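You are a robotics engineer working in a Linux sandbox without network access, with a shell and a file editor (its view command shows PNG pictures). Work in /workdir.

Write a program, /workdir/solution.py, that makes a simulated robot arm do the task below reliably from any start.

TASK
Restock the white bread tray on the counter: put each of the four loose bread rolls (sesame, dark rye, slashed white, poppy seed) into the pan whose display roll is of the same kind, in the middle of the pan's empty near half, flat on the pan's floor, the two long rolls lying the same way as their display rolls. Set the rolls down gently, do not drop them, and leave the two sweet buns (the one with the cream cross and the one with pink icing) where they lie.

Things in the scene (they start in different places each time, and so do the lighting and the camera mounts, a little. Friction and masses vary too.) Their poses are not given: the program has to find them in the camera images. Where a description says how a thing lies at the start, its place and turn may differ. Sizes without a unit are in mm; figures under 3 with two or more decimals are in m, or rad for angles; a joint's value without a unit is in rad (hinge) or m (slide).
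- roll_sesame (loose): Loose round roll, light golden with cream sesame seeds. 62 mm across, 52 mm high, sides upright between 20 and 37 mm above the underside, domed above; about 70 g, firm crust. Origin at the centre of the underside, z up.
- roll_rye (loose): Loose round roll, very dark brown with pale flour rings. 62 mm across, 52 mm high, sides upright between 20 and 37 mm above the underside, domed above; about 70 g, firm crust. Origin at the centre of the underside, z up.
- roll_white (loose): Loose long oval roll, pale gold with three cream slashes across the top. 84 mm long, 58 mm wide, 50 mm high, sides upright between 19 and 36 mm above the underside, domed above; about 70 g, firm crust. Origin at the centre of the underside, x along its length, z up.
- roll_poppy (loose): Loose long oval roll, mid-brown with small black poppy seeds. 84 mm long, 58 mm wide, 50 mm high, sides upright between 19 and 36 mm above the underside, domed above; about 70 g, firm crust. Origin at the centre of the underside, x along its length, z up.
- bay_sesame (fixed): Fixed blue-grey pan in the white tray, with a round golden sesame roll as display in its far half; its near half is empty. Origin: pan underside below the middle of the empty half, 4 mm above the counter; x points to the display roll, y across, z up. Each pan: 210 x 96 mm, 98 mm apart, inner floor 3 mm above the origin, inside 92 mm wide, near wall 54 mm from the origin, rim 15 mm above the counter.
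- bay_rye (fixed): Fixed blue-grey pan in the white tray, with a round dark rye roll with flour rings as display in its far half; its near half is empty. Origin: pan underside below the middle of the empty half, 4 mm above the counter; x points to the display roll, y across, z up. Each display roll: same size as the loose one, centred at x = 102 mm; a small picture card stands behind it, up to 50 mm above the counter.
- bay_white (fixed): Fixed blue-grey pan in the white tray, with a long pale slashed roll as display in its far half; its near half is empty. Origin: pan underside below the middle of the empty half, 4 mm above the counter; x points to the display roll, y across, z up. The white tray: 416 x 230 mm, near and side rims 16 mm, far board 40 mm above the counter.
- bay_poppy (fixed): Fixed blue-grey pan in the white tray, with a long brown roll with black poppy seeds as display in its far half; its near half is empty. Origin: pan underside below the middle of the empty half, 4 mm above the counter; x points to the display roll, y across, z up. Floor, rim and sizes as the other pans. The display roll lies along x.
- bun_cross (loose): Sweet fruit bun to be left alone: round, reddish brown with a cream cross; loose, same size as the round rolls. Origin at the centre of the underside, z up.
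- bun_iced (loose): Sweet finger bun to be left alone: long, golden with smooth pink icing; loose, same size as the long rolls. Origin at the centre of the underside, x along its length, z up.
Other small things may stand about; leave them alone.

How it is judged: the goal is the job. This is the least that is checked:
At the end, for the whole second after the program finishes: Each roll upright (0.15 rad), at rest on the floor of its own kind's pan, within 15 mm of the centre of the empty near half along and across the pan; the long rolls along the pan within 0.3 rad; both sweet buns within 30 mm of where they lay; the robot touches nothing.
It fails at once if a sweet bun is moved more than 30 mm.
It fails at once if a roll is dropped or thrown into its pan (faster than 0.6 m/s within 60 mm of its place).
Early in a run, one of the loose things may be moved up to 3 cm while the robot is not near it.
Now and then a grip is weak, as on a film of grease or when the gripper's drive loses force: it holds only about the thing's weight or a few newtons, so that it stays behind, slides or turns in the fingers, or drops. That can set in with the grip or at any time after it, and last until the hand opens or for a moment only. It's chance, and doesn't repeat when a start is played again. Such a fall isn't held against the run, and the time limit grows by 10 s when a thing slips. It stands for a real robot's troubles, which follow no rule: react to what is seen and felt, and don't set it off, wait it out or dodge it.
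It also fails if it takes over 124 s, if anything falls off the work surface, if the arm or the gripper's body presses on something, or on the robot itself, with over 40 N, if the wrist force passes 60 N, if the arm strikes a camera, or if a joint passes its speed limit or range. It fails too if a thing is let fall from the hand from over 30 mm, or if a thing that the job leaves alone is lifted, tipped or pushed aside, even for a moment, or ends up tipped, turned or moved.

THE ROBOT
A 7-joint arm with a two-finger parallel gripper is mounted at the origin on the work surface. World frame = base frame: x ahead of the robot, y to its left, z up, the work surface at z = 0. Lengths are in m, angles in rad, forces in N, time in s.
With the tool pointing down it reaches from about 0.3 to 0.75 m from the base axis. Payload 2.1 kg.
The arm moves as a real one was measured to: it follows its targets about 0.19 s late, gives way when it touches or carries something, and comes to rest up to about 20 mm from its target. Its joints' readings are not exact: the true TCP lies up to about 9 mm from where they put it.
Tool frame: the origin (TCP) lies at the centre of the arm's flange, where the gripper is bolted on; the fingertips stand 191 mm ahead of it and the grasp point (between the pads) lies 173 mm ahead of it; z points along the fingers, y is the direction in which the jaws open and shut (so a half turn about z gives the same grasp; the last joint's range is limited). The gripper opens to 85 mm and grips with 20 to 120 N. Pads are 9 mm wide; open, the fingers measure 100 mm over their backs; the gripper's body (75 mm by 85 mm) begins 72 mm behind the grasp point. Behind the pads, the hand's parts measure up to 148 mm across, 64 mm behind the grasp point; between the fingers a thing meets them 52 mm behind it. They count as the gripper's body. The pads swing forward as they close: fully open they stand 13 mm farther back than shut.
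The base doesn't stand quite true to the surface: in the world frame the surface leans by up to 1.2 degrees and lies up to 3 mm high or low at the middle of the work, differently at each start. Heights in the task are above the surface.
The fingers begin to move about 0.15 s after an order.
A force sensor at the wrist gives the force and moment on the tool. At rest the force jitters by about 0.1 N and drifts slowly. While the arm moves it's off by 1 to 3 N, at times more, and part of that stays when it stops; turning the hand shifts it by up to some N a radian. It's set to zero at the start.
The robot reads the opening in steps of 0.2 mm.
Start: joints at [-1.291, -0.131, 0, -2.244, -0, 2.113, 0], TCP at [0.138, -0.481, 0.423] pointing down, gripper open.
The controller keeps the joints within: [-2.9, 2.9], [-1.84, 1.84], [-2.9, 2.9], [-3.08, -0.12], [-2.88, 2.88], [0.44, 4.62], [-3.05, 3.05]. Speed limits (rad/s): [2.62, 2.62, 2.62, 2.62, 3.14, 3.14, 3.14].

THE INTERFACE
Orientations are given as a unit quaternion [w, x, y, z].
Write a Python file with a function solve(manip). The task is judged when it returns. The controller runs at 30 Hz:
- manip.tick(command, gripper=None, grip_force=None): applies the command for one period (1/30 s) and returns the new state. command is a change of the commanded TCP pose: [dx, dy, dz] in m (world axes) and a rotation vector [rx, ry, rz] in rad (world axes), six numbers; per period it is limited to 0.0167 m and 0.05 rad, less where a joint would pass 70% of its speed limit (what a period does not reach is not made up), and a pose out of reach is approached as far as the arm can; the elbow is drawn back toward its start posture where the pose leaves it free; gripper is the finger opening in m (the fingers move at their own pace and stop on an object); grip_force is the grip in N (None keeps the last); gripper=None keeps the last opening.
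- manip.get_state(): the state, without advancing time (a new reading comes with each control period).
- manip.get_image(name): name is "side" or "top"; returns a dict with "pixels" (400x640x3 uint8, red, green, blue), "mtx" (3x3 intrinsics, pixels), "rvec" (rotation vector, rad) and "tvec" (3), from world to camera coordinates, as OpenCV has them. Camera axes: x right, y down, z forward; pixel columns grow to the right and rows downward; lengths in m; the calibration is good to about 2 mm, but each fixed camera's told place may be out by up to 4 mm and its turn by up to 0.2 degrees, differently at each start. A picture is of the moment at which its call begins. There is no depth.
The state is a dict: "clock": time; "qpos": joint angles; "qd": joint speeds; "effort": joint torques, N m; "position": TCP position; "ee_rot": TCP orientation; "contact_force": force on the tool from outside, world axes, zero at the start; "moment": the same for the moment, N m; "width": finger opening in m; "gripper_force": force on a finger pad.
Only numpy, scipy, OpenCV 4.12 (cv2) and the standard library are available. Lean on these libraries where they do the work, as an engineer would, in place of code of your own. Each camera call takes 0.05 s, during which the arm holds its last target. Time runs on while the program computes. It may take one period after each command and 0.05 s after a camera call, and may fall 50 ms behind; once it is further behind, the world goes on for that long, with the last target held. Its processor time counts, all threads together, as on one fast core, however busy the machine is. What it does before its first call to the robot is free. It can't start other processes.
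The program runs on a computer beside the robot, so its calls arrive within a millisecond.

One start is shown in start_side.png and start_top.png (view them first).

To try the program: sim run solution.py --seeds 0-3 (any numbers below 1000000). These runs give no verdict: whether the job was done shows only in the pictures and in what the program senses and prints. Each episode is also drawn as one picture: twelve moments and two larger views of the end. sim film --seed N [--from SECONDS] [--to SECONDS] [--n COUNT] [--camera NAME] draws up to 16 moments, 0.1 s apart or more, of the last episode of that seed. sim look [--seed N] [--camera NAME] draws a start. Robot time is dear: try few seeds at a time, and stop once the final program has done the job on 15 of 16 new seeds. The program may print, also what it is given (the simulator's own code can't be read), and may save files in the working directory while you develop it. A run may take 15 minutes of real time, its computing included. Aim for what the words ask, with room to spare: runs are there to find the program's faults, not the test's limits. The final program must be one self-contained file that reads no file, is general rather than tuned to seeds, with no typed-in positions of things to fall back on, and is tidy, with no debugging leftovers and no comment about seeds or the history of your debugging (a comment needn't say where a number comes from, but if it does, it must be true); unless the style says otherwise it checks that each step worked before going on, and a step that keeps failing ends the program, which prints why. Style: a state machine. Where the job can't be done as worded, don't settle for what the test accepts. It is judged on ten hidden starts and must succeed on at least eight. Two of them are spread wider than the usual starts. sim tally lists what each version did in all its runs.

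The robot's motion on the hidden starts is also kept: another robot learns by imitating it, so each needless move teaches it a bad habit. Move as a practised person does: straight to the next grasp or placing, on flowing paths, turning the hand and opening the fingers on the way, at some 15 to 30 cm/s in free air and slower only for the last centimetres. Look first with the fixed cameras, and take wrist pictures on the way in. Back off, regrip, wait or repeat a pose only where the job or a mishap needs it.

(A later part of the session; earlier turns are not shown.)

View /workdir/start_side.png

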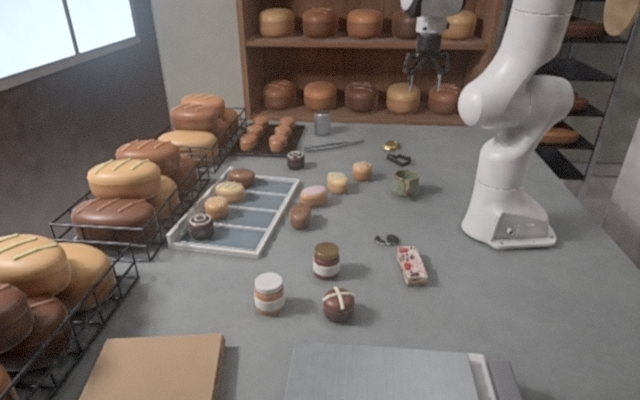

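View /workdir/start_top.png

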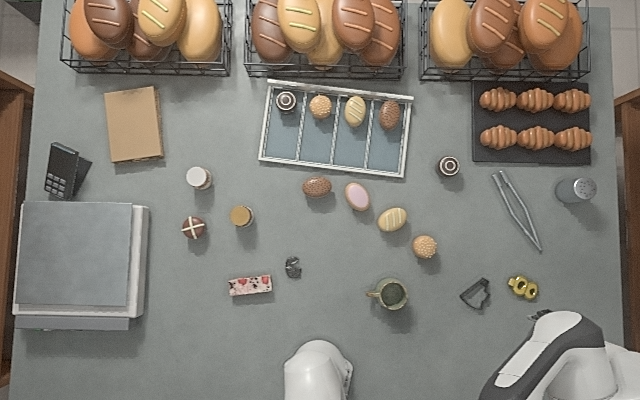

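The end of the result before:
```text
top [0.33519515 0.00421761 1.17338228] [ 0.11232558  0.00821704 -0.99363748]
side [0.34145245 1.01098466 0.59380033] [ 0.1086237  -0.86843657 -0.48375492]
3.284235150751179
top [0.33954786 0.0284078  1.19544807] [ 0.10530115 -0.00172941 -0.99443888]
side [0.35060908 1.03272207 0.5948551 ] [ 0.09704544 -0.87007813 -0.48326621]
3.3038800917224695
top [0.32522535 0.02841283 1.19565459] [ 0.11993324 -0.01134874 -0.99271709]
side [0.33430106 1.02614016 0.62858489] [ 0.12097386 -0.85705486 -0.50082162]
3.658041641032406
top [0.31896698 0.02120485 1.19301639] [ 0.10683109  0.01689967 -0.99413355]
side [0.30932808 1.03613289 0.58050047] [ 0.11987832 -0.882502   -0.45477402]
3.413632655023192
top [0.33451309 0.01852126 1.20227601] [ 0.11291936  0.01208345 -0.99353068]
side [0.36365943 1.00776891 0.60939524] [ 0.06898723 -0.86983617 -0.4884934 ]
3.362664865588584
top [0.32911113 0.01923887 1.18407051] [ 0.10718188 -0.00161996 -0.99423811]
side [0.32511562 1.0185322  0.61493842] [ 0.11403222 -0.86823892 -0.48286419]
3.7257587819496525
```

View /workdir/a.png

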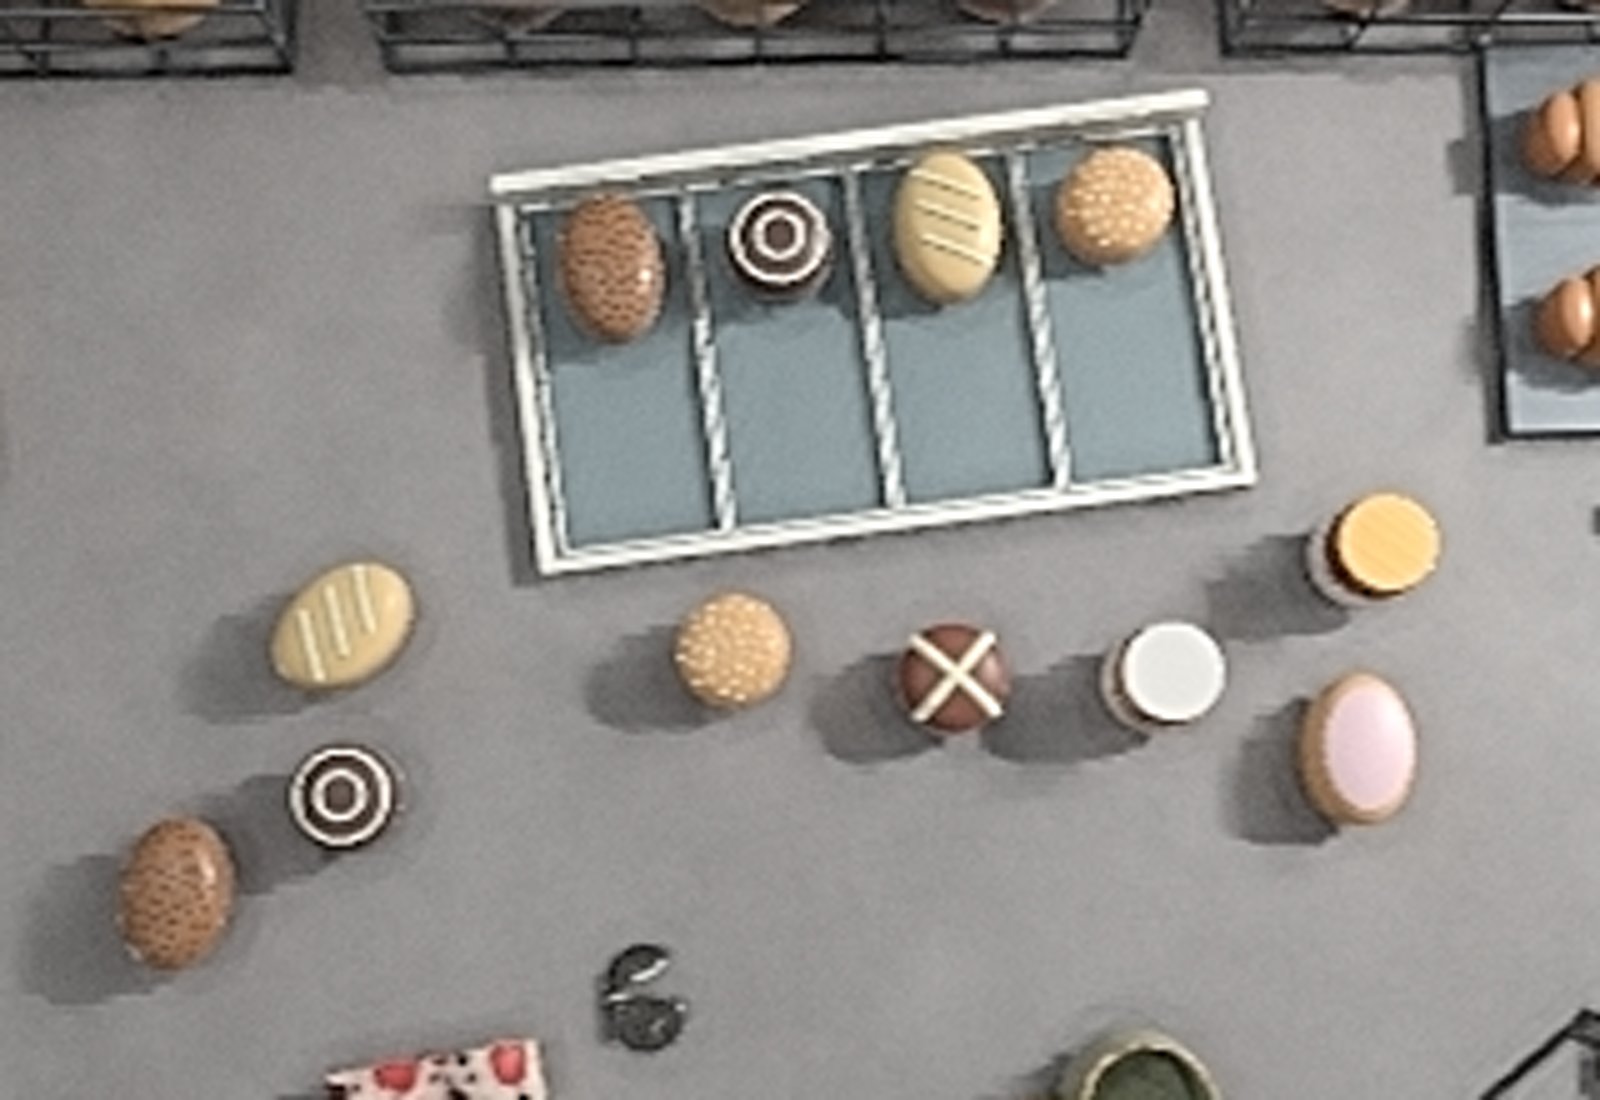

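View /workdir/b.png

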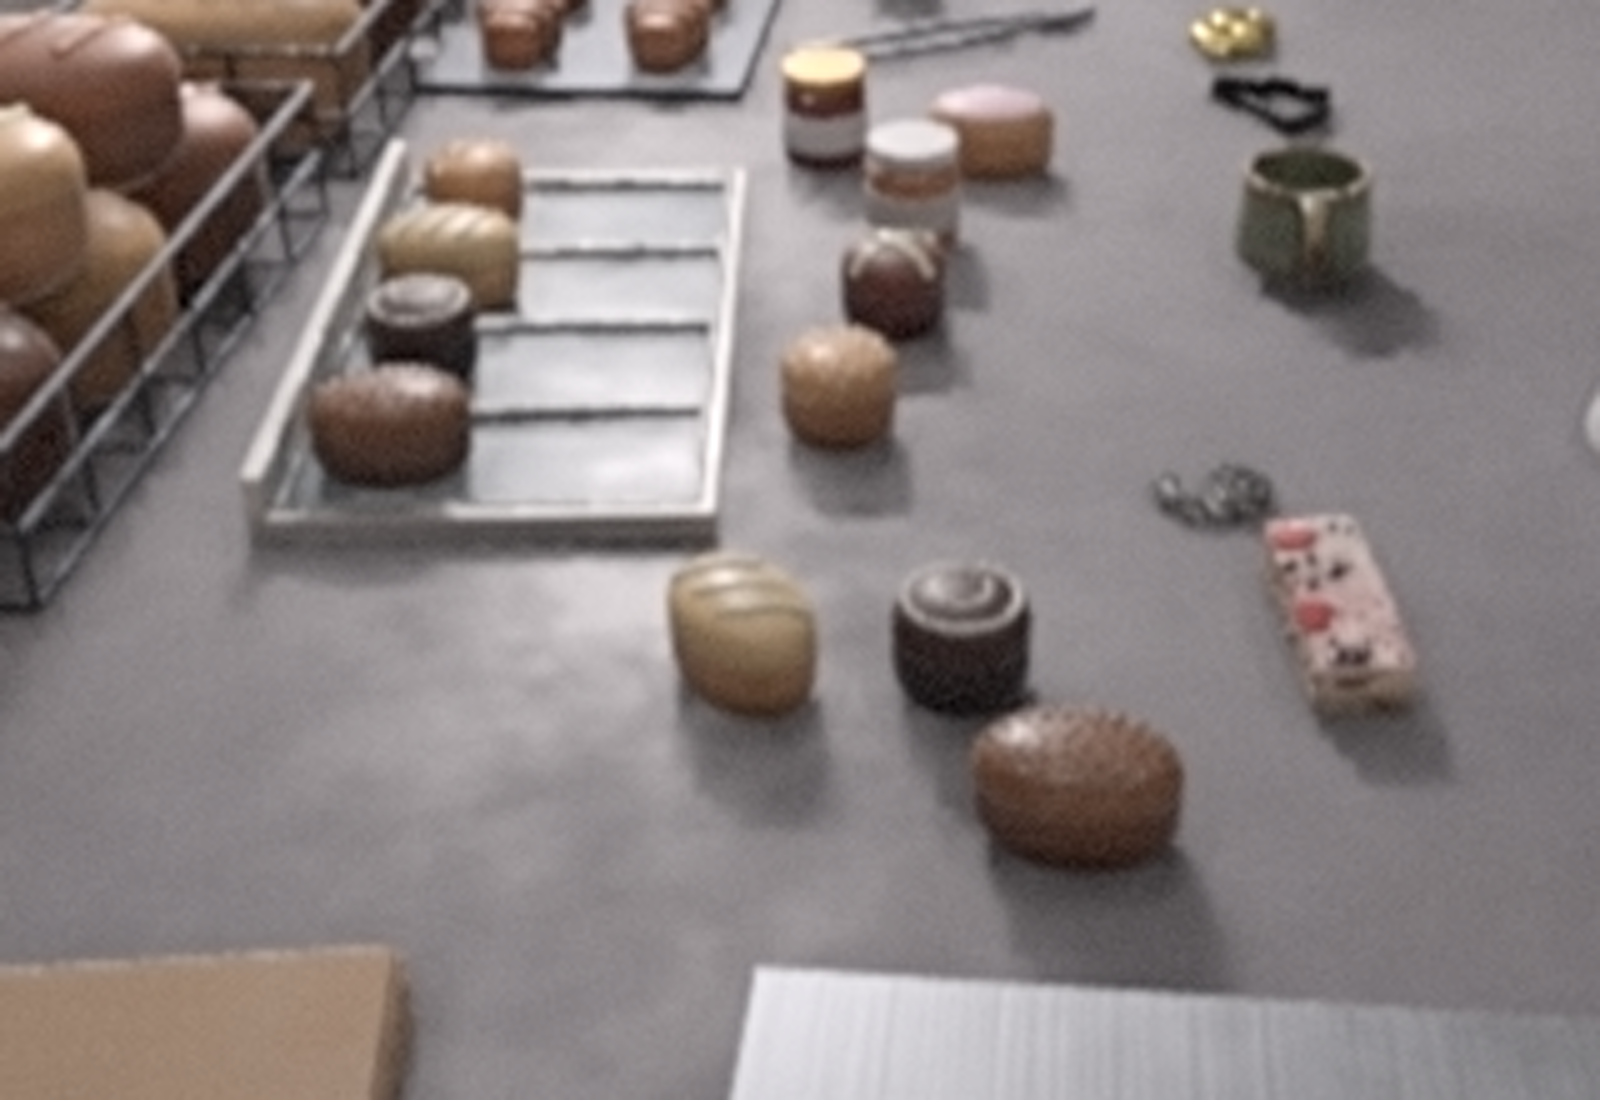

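```bash
cd /workdir; cat > probe.py <<'E'
import numpy as np, pickle
from scipy.spatial.transform import Rotation as Ro
def solve(manip):
    s=manip.get_state(); log=[]; ims=[]
    p=s['position'].copy(); yaw=-1.291
    def go(q,y,T,hold,g=None):
        nonlocal p,yaw,s
        p0=p.copy();y0=yaw;n=int(T*30)
        for i in range(1,n+hold+1):
            u=min(i/n,1);u=u**3*(10-15*u+6*u*u)
            pn=p0+(np.array(q)-p0)*u;yn=y0+(y-y0)*u
            s=manip.tick(list(pn-p)+[0,0,yn-yaw],gripper=g);p=pn;yaw=yn
            log.append((p.copy(),yaw,s))
        ims.append((s,manip.get_image('top'),manip.get_image('side')))
    ims.append((s,manip.get_image('top'),manip.get_image('side')))
    go([.45,-.25,.32],0,2.2,25)
    go([.45,0.0,.30],0,1.5,25)
    go([.45,0.0,.28],0,.5,20)
    go([.455,0.0,.28],0,.3,20)
    go([.46,0.0,.28],0,.3,20)
    go([.45,0.3,.30],1.57,2,25)
    go([.58,0.0,.28],0,2,25,0.06)
    go([.58,-.15,.28],0.7,1.2,25,0.085)
    pickle.dump((log,ims),open('/workdir/data/probe.pkl','wb'))
E
sim run probe.py --seeds 1; python3 - <<'E'
import pickle,cv2,numpy as np
from scipy.spatial.transform import Rotation as Ro
log,ims=pickle.load(open('data/probe.pkl','rb'))
np.set_printoptions(precision=2,suppress=True,linewidth=200)
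for p,y,s in log[::4]:
    R=Ro.from_quat(s['ee_rot'],scalar_first=True)
    e=(R*(Ro.from_euler('z',y)*Ro.from_euler('x',np.pi)).inv()).as_rotvec()
    print('%.2f'%s['clock'],p*1000,(s['position']-p)*1000,np.degrees(e),s['contact_force'],'%.4f'%s['width'])
for k,n in ((1,'a'),(2,'b')):
  I=[ims[i][k]['pixels'][:,:,::-1] for i in (0,1,2,6,7,8)]
  cv2.imwrite(n+'.png',cv2.resize(np.vstack([np.hstack(I[2*r:2*r+2]) for r in range(3)]),None,fx=1.5,fy=1.5,interpolation=cv2.INTER_CUBIC))
try:
  import matplotlib; print('mpl')
except Exception as e: print(e)
E
```

View /workdir/a.png

View /workdir/b.png

```text
seed 1: ran (18.37 s)
  peaks (forces smoothed over 0.04 s; joint_speed as a share of its limit): {'wrist_N': 1.26, 'joint_speed': 0.46}
seed 1 drawn, picture: /workdir/pics/film_27_1.png
1 run
0.13 [ 138.09 -480.54  420.8 ] [-0.02 -0.04  0.06] [ 0.2   0.06 -0.  ] [-0.04  0.03 -0.08] 0.0855
0.27 [ 139.29 -479.66  420.42] [-1.2  -0.89  0.42] [ 0.21  0.06 -0.29] [-0.08  0.08  0.05] 0.0855
0.40 [ 144.46 -475.84  418.75] [-6.32 -4.67  2.02] [ 0.22  0.07 -1.5 ] [-0.06 -0.15  0.24] 0.0855
0.53 [ 155.43 -467.73  415.2 ] [-14.81 -11.43   4.38] [ 0.35  0.12 -3.78] [-1.31  0.45  0.66] 0.0855
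0.67 [ 172.91 -454.81  409.55] [-23.98 -19.93   6.51] [ 0.73  0.3  -6.22] [-1.22 -0.14 -0.59] 0.0855
0.80 [ 196.71 -437.22  401.86] [-31.76 -29.27   7.88] [ 0.96  0.55 -8.45] [-0.75 -0.82  0.41] 0.0855
0.93 [ 225.88 -415.66  392.43] [-37.34 -37.19   8.73] [  1.02   0.86 -10.32] [-0.99  0.   -0.51] 0.0855
1.07 [ 258.94 -391.22  381.75] [-41.04 -41.91   9.9 ] [  0.99   1.05 -11.77] [-1.08  0.17  0.23] 0.0855
1.20 [ 294.04 -365.28  370.4 ] [-42.83 -43.21  11.33] [  0.87   1.09 -12.66] [ 0.99  1.06 -0.79] 0.0855
1.33 [ 329.14 -339.33  359.06] [-43.51 -40.64  13.16] [  0.61   1.07 -12.91] [2.7  1.81 0.72] 0.0855
1.47 [ 362.2  -314.89  348.37] [-43.44 -34.8   15.75] [  0.18   0.99 -12.48] [ 2.29  4.05 -1.29] 0.0855
1.60 [ 391.37 -293.33  338.95] [-40.9  -28.09  16.64] [ -0.11   0.81 -11.47] [ 0.96  5.62 -1.35] 0.0855
1.73 [ 415.17 -275.74  331.26] [-37.61 -19.98  13.26] [-0.07  0.58 -9.98] [ 1.72  4.73 -0.86] 0.0855
1.87 [ 432.65 -262.82  325.61] [-32.45 -11.99   8.79] [ 0.25  0.41 -8.17] [1.5  5.15 2.79] 0.0855
2.00 [ 443.62 -254.72  322.06] [-24.73  -5.5    5.35] [ 0.53  0.31 -6.11] [ 2.    5.27 -0.65] 0.0855
2.13 [ 448.79 -250.89  320.39] [-16.42  -0.61   2.38] [ 0.64  0.32 -4.12] [ 0.92  6.34 -0.31] 0.0855
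2.27 [ 449.99 -250.01  320.  ] [-9.48  3.08 -0.07] [ 0.75  0.34 -2.54] [2.46 5.23 0.41] 0.0855
2.40 [ 450. -250.  320.] [-5.78  4.96 -1.35] [ 0.84  0.36 -1.73] [1.76 5.07 0.38] 0.0855
2.53 [ 450. -250.  320.] [-5.1   4.71 -1.37] [ 0.83  0.34 -1.5 ] [1.37 5.51 0.09] 0.0855
2.67 [ 450. -250.  320.] [-5.3   3.95 -1.16] [ 0.79  0.32 -1.45] [1.43 5.14 0.22] 0.0855
2.80 [ 450. -250.  320.] [-5.44  3.64 -1.19] [ 0.77  0.34 -1.43] [1.36 5.2  0.06] 0.0855
2.93 [ 450. -250.  320.] [-5.41  3.7  -1.21] [ 0.75  0.35 -1.41] [1.21 5.2  0.11] 0.0855
3.07 [ 450. -250.  320.] [-5.31  3.8  -1.24] [ 0.73  0.36 -1.38] [1.23 5.16 0.07] 0.0855
3.30 [ 450.   -249.79  319.98] [-5.26  3.65 -1.25] [ 0.7   0.38 -1.36] [1.17 5.03 0.03] 0.0855
3.43 [ 450.   -245.2   319.62] [-5.27 -0.95 -0.91] [ 0.69  0.39 -1.36] [1.27 5.15 0.1 ] 0.0855
3.57 [ 450.   -230.9   318.47] [ -4.41 -13.71   0.24] [ 0.68  0.4  -1.16] [ 0.86  4.63 -0.66] 0.0855
3.70 [ 450.   -205.48  316.44] [ -1.18 -32.39   1.8 ] [ 0.7   0.46 -0.31] [ 1.23  3.87 -0.34] 0.0855
3.83 [ 450.   -170.64  313.65] [  3.23 -51.14   0.53] [0.84 0.78 0.59] [ 1.39  4.   -0.24] 0.0855
3.97 [ 450.   -130.21  310.42] [  7.29 -62.7   -2.2 ] [0.87 1.13 0.98] [ 0.84  4.41 -2.7 ] 0.0855
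4.10 [450.   -89.13 307.13] [ 10.2  -63.38  -3.19] [0.91 1.31 1.2 ] [ 1.08  4.85 -0.32] 0.0855
4.23 [450.   -52.47 304.2 ] [ 11.   -55.24  -2.59] [0.82 1.34 1.4 ] [ 2.29  4.71 -0.86] 0.0855
4.37 [450.   -24.44 301.95] [  9.57 -41.73  -1.97] [0.61 1.32 1.53] [2.75 5.34 2.32] 0.0855
4.50 [450.    -7.35 300.59] [  7.3  -26.18  -2.15] [0.38 1.28 1.58] [1.53 6.9  0.87] 0.0855
4.63 [450.    -0.67 300.05] [  5.51 -11.88  -2.96] [0.21 1.24 1.57] [ 2.87  6.33 -0.07] 0.0855
4.77 [450.   0. 300.] [ 4.69 -2.87 -3.87] [0.17 1.23 1.5 ] [ 1.66  5.81 -0.07] 0.0855
4.90 [450.   0. 300.] [ 4.5  -0.42 -4.09] [0.17 1.22 1.44] [1.51 5.44 0.23] 0.0855
5.03 [450.   0. 300.] [ 4.48 -1.29 -4.03] [0.21 1.21 1.32] [1.52 5.08 0.2 ] 0.0855
5.17 [450.   0. 300.] [ 4.48 -2.29 -3.92] [0.26 1.19 1.18] [1.51 5.3  0.05] 0.0855
5.30 [450.   0. 300.] [ 4.47 -2.44 -3.86] [0.3  1.19 1.16] [1.62 5.26 0.12] 0.0855
5.43 [450.   0. 300.] [ 4.46 -2.27 -3.76] [0.35 1.17 1.17] [1.73 5.29 0.07] 0.0855
5.57 [450.   0. 300.] [ 4.44 -2.16 -3.71] [0.38 1.16 1.16] [1.79 5.5  0.34] 0.0855
5.80 [450.     0.   297.56] [ 4.37 -2.1  -1.25] [0.44 1.16 1.13] [1.52 5.33 0.17] 0.0855
5.93 [450.     0.   288.75] [ 4.03 -2.04  7.12] [0.45 1.07 1.1 ] [1.64 5.31 0.16] 0.0855
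6.07 [450.     0.   281.16] [ 2.09 -2.07 11.91] [0.47 0.79 0.99] [1.91 4.93 0.99] 0.0855
6.20 [450.   0. 280.] [-0.13 -1.84  7.24] [0.55 0.66 0.89] [1.06 5.86 0.31] 0.0855
6.33 [450.   0. 280.] [-0.88 -1.76  2.25] [0.68 0.78 0.83] [ 1.14  5.48 -0.63] 0.0855
6.47 [450.   0. 280.] [-0.71 -1.87  0.63] [0.74 0.82 0.81] [ 1.54  5.39 -0.15] 0.0855
6.60 [450.   0. 280.] [-0.69 -1.9   0.63] [0.76 0.8  0.79] [1.71 5.43 0.02] 0.0855
6.73 [450.   0. 280.] [-0.66 -1.86  0.68] [0.78 0.78 0.78] [1.46 5.19 0.22] 0.0855
6.97 [450.06   0.   280.  ] [-0.72 -1.77  0.71] [0.8  0.78 0.77] [1.69 5.33 0.31] 0.0855
7.10 [453.02   0.   280.  ] [-3.67 -1.72  0.72] [0.81 0.78 0.77] [1.61 5.29 0.04] 0.0855
7.23 [455.   0. 280.] [-5.51 -1.77  0.84] [0.82 0.71 0.74] [ 1.59  5.07 -0.01] 0.0855
7.37 [455.   0. 280.] [-5.4  -1.71  0.81] [0.84 0.65 0.72] [1.33 5.19 0.33] 0.0855
7.50 [455.   0. 280.] [-5.33 -1.68  0.71] [0.85 0.63 0.71] [1.41 5.3  0.29] 0.0855
7.63 [455.   0. 280.] [-5.33 -1.7   0.65] [0.85 0.63 0.71] [1.43 5.39 0.11] 0.0855
7.77 [455.   0. 280.] [-5.3  -1.66  0.66] [0.85 0.63 0.71] [1.41 5.26 0.19] 0.0855
7.90 [455.   0. 280.] [-5.34 -1.69  0.64] [0.85 0.63 0.71] [1.43 5.22 0.16] 0.0855
8.13 [456.98   0.   280.  ] [-7.29 -1.65  0.66] [0.86 0.63 0.71] [1.45 5.31 0.14] 0.0855
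8.27 [459.94   0.   280.  ] [-10.06  -1.64   0.59] [0.84 0.6  0.71] [ 1.11  5.23 -0.04] 0.0855
8.40 [460.   0. 280.] [-8.54 -1.63  0.76] [0.83 0.54 0.71] [1.72 5.21 0.35] 0.0855
8.53 [460.   0. 280.] [-7.18 -1.65  0.56] [0.85 0.52 0.71] [1.3  5.28 0.11] 0.0855
8.67 [460.   0. 280.] [-6.7  -1.69  0.22] [0.86 0.55 0.71] [1.19 5.4  0.04] 0.0855
8.80 [460.   0. 280.] [-6.65 -1.64  0.08] [0.86 0.57 0.71] [ 1.23  5.29 -0.1 ] 0.0855
8.93 [460.   0. 280.] [-6.64 -1.63  0.08] [0.87 0.57 0.71] [1.23 5.26 0.1 ] 0.0855
9.17 [459.99   0.35 280.02] [-6.64 -1.97  0.05] [0.87 0.57 0.61] [1.18 5.15 0.08] 0.0855
9.30 [459.87   3.97 280.26] [-6.47 -5.4  -0.14] [ 0.86  0.57 -0.44] [1.46 5.3  0.23] 0.0855
9.43 [459.54  13.78 280.92] [ -6.14 -13.01  -0.77] [ 0.77  0.59 -3.  ] [1.43 4.9  0.17] 0.0855
9.57 [458.96  31.05 282.07] [ -5.47 -23.08  -1.76] [ 0.55  0.59 -6.93] [1.59 5.1  0.56] 0.0855
9.70 [458.14  55.75 283.72] [ -4.66 -34.03  -2.94] [  0.44   0.55 -10.68] [1.93 4.44 0.64] 0.0855
9.83 [457.11  86.72 285.78] [ -4.   -43.6   -3.88] [  0.41   0.41 -13.73] [1.73 4.75 0.51] 0.0855
9.97 [455.93 122.06 288.14] [ -3.99 -50.08  -3.99] [  0.45   0.1  -15.98] [-0.02  6.08 -1.22] 0.0855
10.10 [454.69 159.37 290.62] [ -4.55 -53.06  -3.68] [  0.62  -0.31 -17.26] [2.24 6.62 0.12] 0.0855
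10.23 [453.47 196.01 293.07] [ -5.57 -52.76  -3.4 ] [  0.82  -0.68 -17.43] [-0.1   6.96  2.71] 0.0855
10.37 [452.35 229.45 295.3 ] [ -6.81 -49.44  -3.04] [  0.89  -0.77 -16.5 ] [-1.05  7.09  1.13] 0.0855
10.50 [451.42 257.48 297.17] [ -7.8  -43.09  -2.34] [  0.92  -0.77 -14.57] [-1.02  7.67 -0.52] 0.0855
10.63 [450.72 278.54 298.57] [ -8.31 -34.4   -1.77] [  0.94  -0.72 -11.87] [-2.37  7.88 -1.12] 0.0855
10.77 [450.27 292.02 299.47] [ -8.3  -24.37  -1.55] [ 0.95 -0.64 -8.75] [-4.49  9.16 -0.29] 0.0855
10.90 [450.05 298.47 299.9 ] [ -7.71 -14.64  -1.66] [ 0.96 -0.54 -5.68] [-3.85  8.78  0.99] 0.0855
11.03 [450.   299.99 300.  ] [-6.99 -6.67 -1.95] [ 0.99 -0.42 -3.22] [-4.49  7.77  0.81] 0.0855
11.17 [450. 300. 300.] [-6.55 -2.5  -2.36] [ 1.03 -0.32 -1.95] [-4.05  7.72  0.16] 0.0855
11.30 [450. 300. 300.] [-6.   -1.96 -2.59] [ 0.97 -0.31 -1.54] [-4.37  7.82  0.06] 0.0855
11.43 [450. 300. 300.] [-5.44 -2.57 -2.65] [ 0.89 -0.36 -1.41] [-4.4   7.53 -0.02] 0.0855
11.57 [450. 300. 300.] [-5.21 -2.8  -2.79] [ 0.8  -0.4  -1.34] [-4.18  7.58 -0.09] 0.0855
11.70 [450. 300. 300.] [-5.16 -2.76 -2.87] [ 0.72 -0.45 -1.29] [-4.28  7.53  0.01] 0.0855
11.83 [450. 300. 300.] [-5.18 -2.64 -2.97] [ 0.65 -0.5  -1.25] [-4.25  7.67  0.19] 0.0855
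12.07 [450.05 299.89 299.99] [-5.14 -2.49 -3.08] [ 0.54 -0.56 -1.16] [-4.1   7.42  0.04] 0.0855
12.20 [451.11 297.43 299.83] [-6.13 -0.04 -2.91] [ 0.5  -0.59 -0.42] [-4.18  8.   -0.14] 0.0794
12.33 [454.61 289.35 299.29] [-8.75  6.71 -2.51] [ 0.41 -0.64  1.84] [-4.12  7.72 -0.01] 0.0606
12.47 [461.27 273.98 298.27] [-11.77  16.48  -1.72] [ 0.26 -0.69  5.72] [-4.9   8.95  0.68] 0.0599
12.60 [471.2  251.08 296.74] [-14.13  27.3   -0.49] [ 0.12 -0.72  9.62] [-4.29  9.16  0.72] 0.0599
12.73 [484.01 221.52 294.77] [-16.44  38.68   1.09] [-0.02 -0.71 12.88] [-4.13  7.84  1.45] 0.0599
12.87 [498.94 187.06 292.47] [-18.89  47.7    2.27] [-0.19 -0.59 15.42] [-2.04  8.66 -0.5 ] 0.0599
13.00 [515. 150. 290.] [-20.72  51.48   3.29] [-0.35 -0.4  16.98] [-2.27  7.56  1.75] 0.0599
13.13 [531.06 112.94 287.53] [-22.97  50.09   3.61] [-0.45 -0.15 17.42] [-0.41 10.5   1.83] 0.0599
13.27 [545.99  78.48 285.23] [-25.91  45.04   3.28] [-0.46  0.11 16.75] [0.87 9.16 0.  ] 0.0599
13.40 [558.8   48.92 283.26] [-26.08  38.33   3.51] [-0.41  0.07 15.05] [ 0.06  6.42 -0.46] 0.0599
13.53 [568.73  26.02 281.73] [-23.52  30.01   3.39] [-0.39 -0.16 12.53] [ 0.06  6.65 -0.42] 0.0599
13.67 [575.39  10.65 280.71] [-19.3   20.52   2.37] [-0.43 -0.41  9.48] [ 2.39  5.82 -0.3 ] 0.0599
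13.80 [578.89   2.57 280.17] [-14.44  11.12   0.71] [-0.49 -0.61  6.35] [ 1.76  4.1  -0.3 ] 0.0599
13.93 [579.95   0.11 280.01] [-9.97  3.71 -0.98] [-0.55 -0.73  3.7 ] [1.39 5.33 0.2 ] 0.0599
14.07 [580.   0. 280.] [-7.13 -0.06 -2.  ] [-0.63 -0.79  2.14] [1.38 4.95 0.29] 0.0599
14.20 [580.   0. 280.] [-6.18 -0.71 -2.22] [-0.65 -0.83  1.59] [1.64 5.52 0.34] 0.0599
14.33 [580.   0. 280.] [-5.98 -0.43 -2.12] [-0.59 -0.85  1.39] [1.23 5.27 0.15] 0.0599
14.47 [580.   0. 280.] [-5.89 -0.12 -2.19] [-0.49 -0.85  1.31] [ 1.13  5.8  -0.16] 0.0599
14.60 [580.   0. 280.] [-5.86 -0.09 -2.34] [-0.38 -0.84  1.24] [1.44 5.54 0.01] 0.0599
14.73 [580.   0. 280.] [-5.78 -0.1  -2.36] [-0.26 -0.84  1.19] [1.19 5.55 0.02] 0.0599
14.97 [580.    -0.03 280.  ] [-5.69 -0.08 -2.5 ] [-0.09 -0.84  1.1 ] [1.27 5.4  0.12] 0.0599
15.10 [580.    -3.23 280.  ] [-5.67  3.11 -2.56] [-0.03 -0.83  0.23] [1.33 5.04 0.24] 0.0615
15.23 [580.   -15.53 280.  ] [-5.64 14.55 -2.63] [ 0.09 -0.83 -3.15] [1.06 5.81 0.24] 0.0809
15.37 [580.  -37.9 280. ] [-5.54 31.01 -2.58] [ 0.16 -0.83 -7.79] [1.93 5.71 0.18] 0.0850
15.50 [580.  -67.2 280. ] [-5.58 43.25 -2.29] [  0.18  -0.88 -11.12] [ 1.68  7.17 -0.21] 0.0850
15.63 [580.   -98.01 280.  ] [-5.93 45.88 -1.8 ] [  0.17  -0.93 -12.7 ] [ 0.18  6.48 -0.3 ] 0.0850
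15.77 [ 580.   -124.42  280.  ] [-6.7  39.21 -1.35] [  0.12  -0.95 -12.15] [ 0.7   7.7  -2.19] 0.0850
15.90 [ 580.   -141.94  280.  ] [-7.58 26.3  -1.13] [ 0.07 -0.95 -9.69] [ 0.34  6.27 -1.19] 0.0850
16.03 [ 580.   -149.24  280.  ] [-8.04 11.68 -1.34] [ 0.04 -0.91 -6.2 ] [-0.75  6.09  0.02] 0.0850
16.17 [ 580. -150.  280.] [-7.61  1.63 -1.86] [ 0.03 -0.87 -3.3 ] [-0.7   7.56  0.49] 0.0850
16.30 [ 580. -150.  280.] [-6.57  0.32 -2.37] [ 0.03 -0.83 -2.06] [-0.48  7.72  0.14] 0.0850
16.43 [ 580. -150.  280.] [-5.58  2.85 -2.56] [ 0.03 -0.82 -1.58] [-0.4   7.55  0.23] 0.0850
16.57 [ 580. -150.  280.] [-5.14  4.42 -2.53] [ 0.04 -0.82 -1.37] [-0.76  7.59  0.1 ] 0.0850
16.70 [ 580. -150.  280.] [-5.11  4.35 -2.5 ] [ 0.03 -0.82 -1.32] [-0.73  7.51  0.19] 0.0850
16.83 [ 580. -150.  280.] [-5.24  3.83 -2.52] [ 0.03 -0.81 -1.32] [-0.55  7.42 -0.19] 0.0850
16.97 [ 580. -150.  280.] [-5.3   3.58 -2.56] [ 0.04 -0.81 -1.31] [-0.54  7.33  0.24] 0.0850
No module named 'matplotlib'
```

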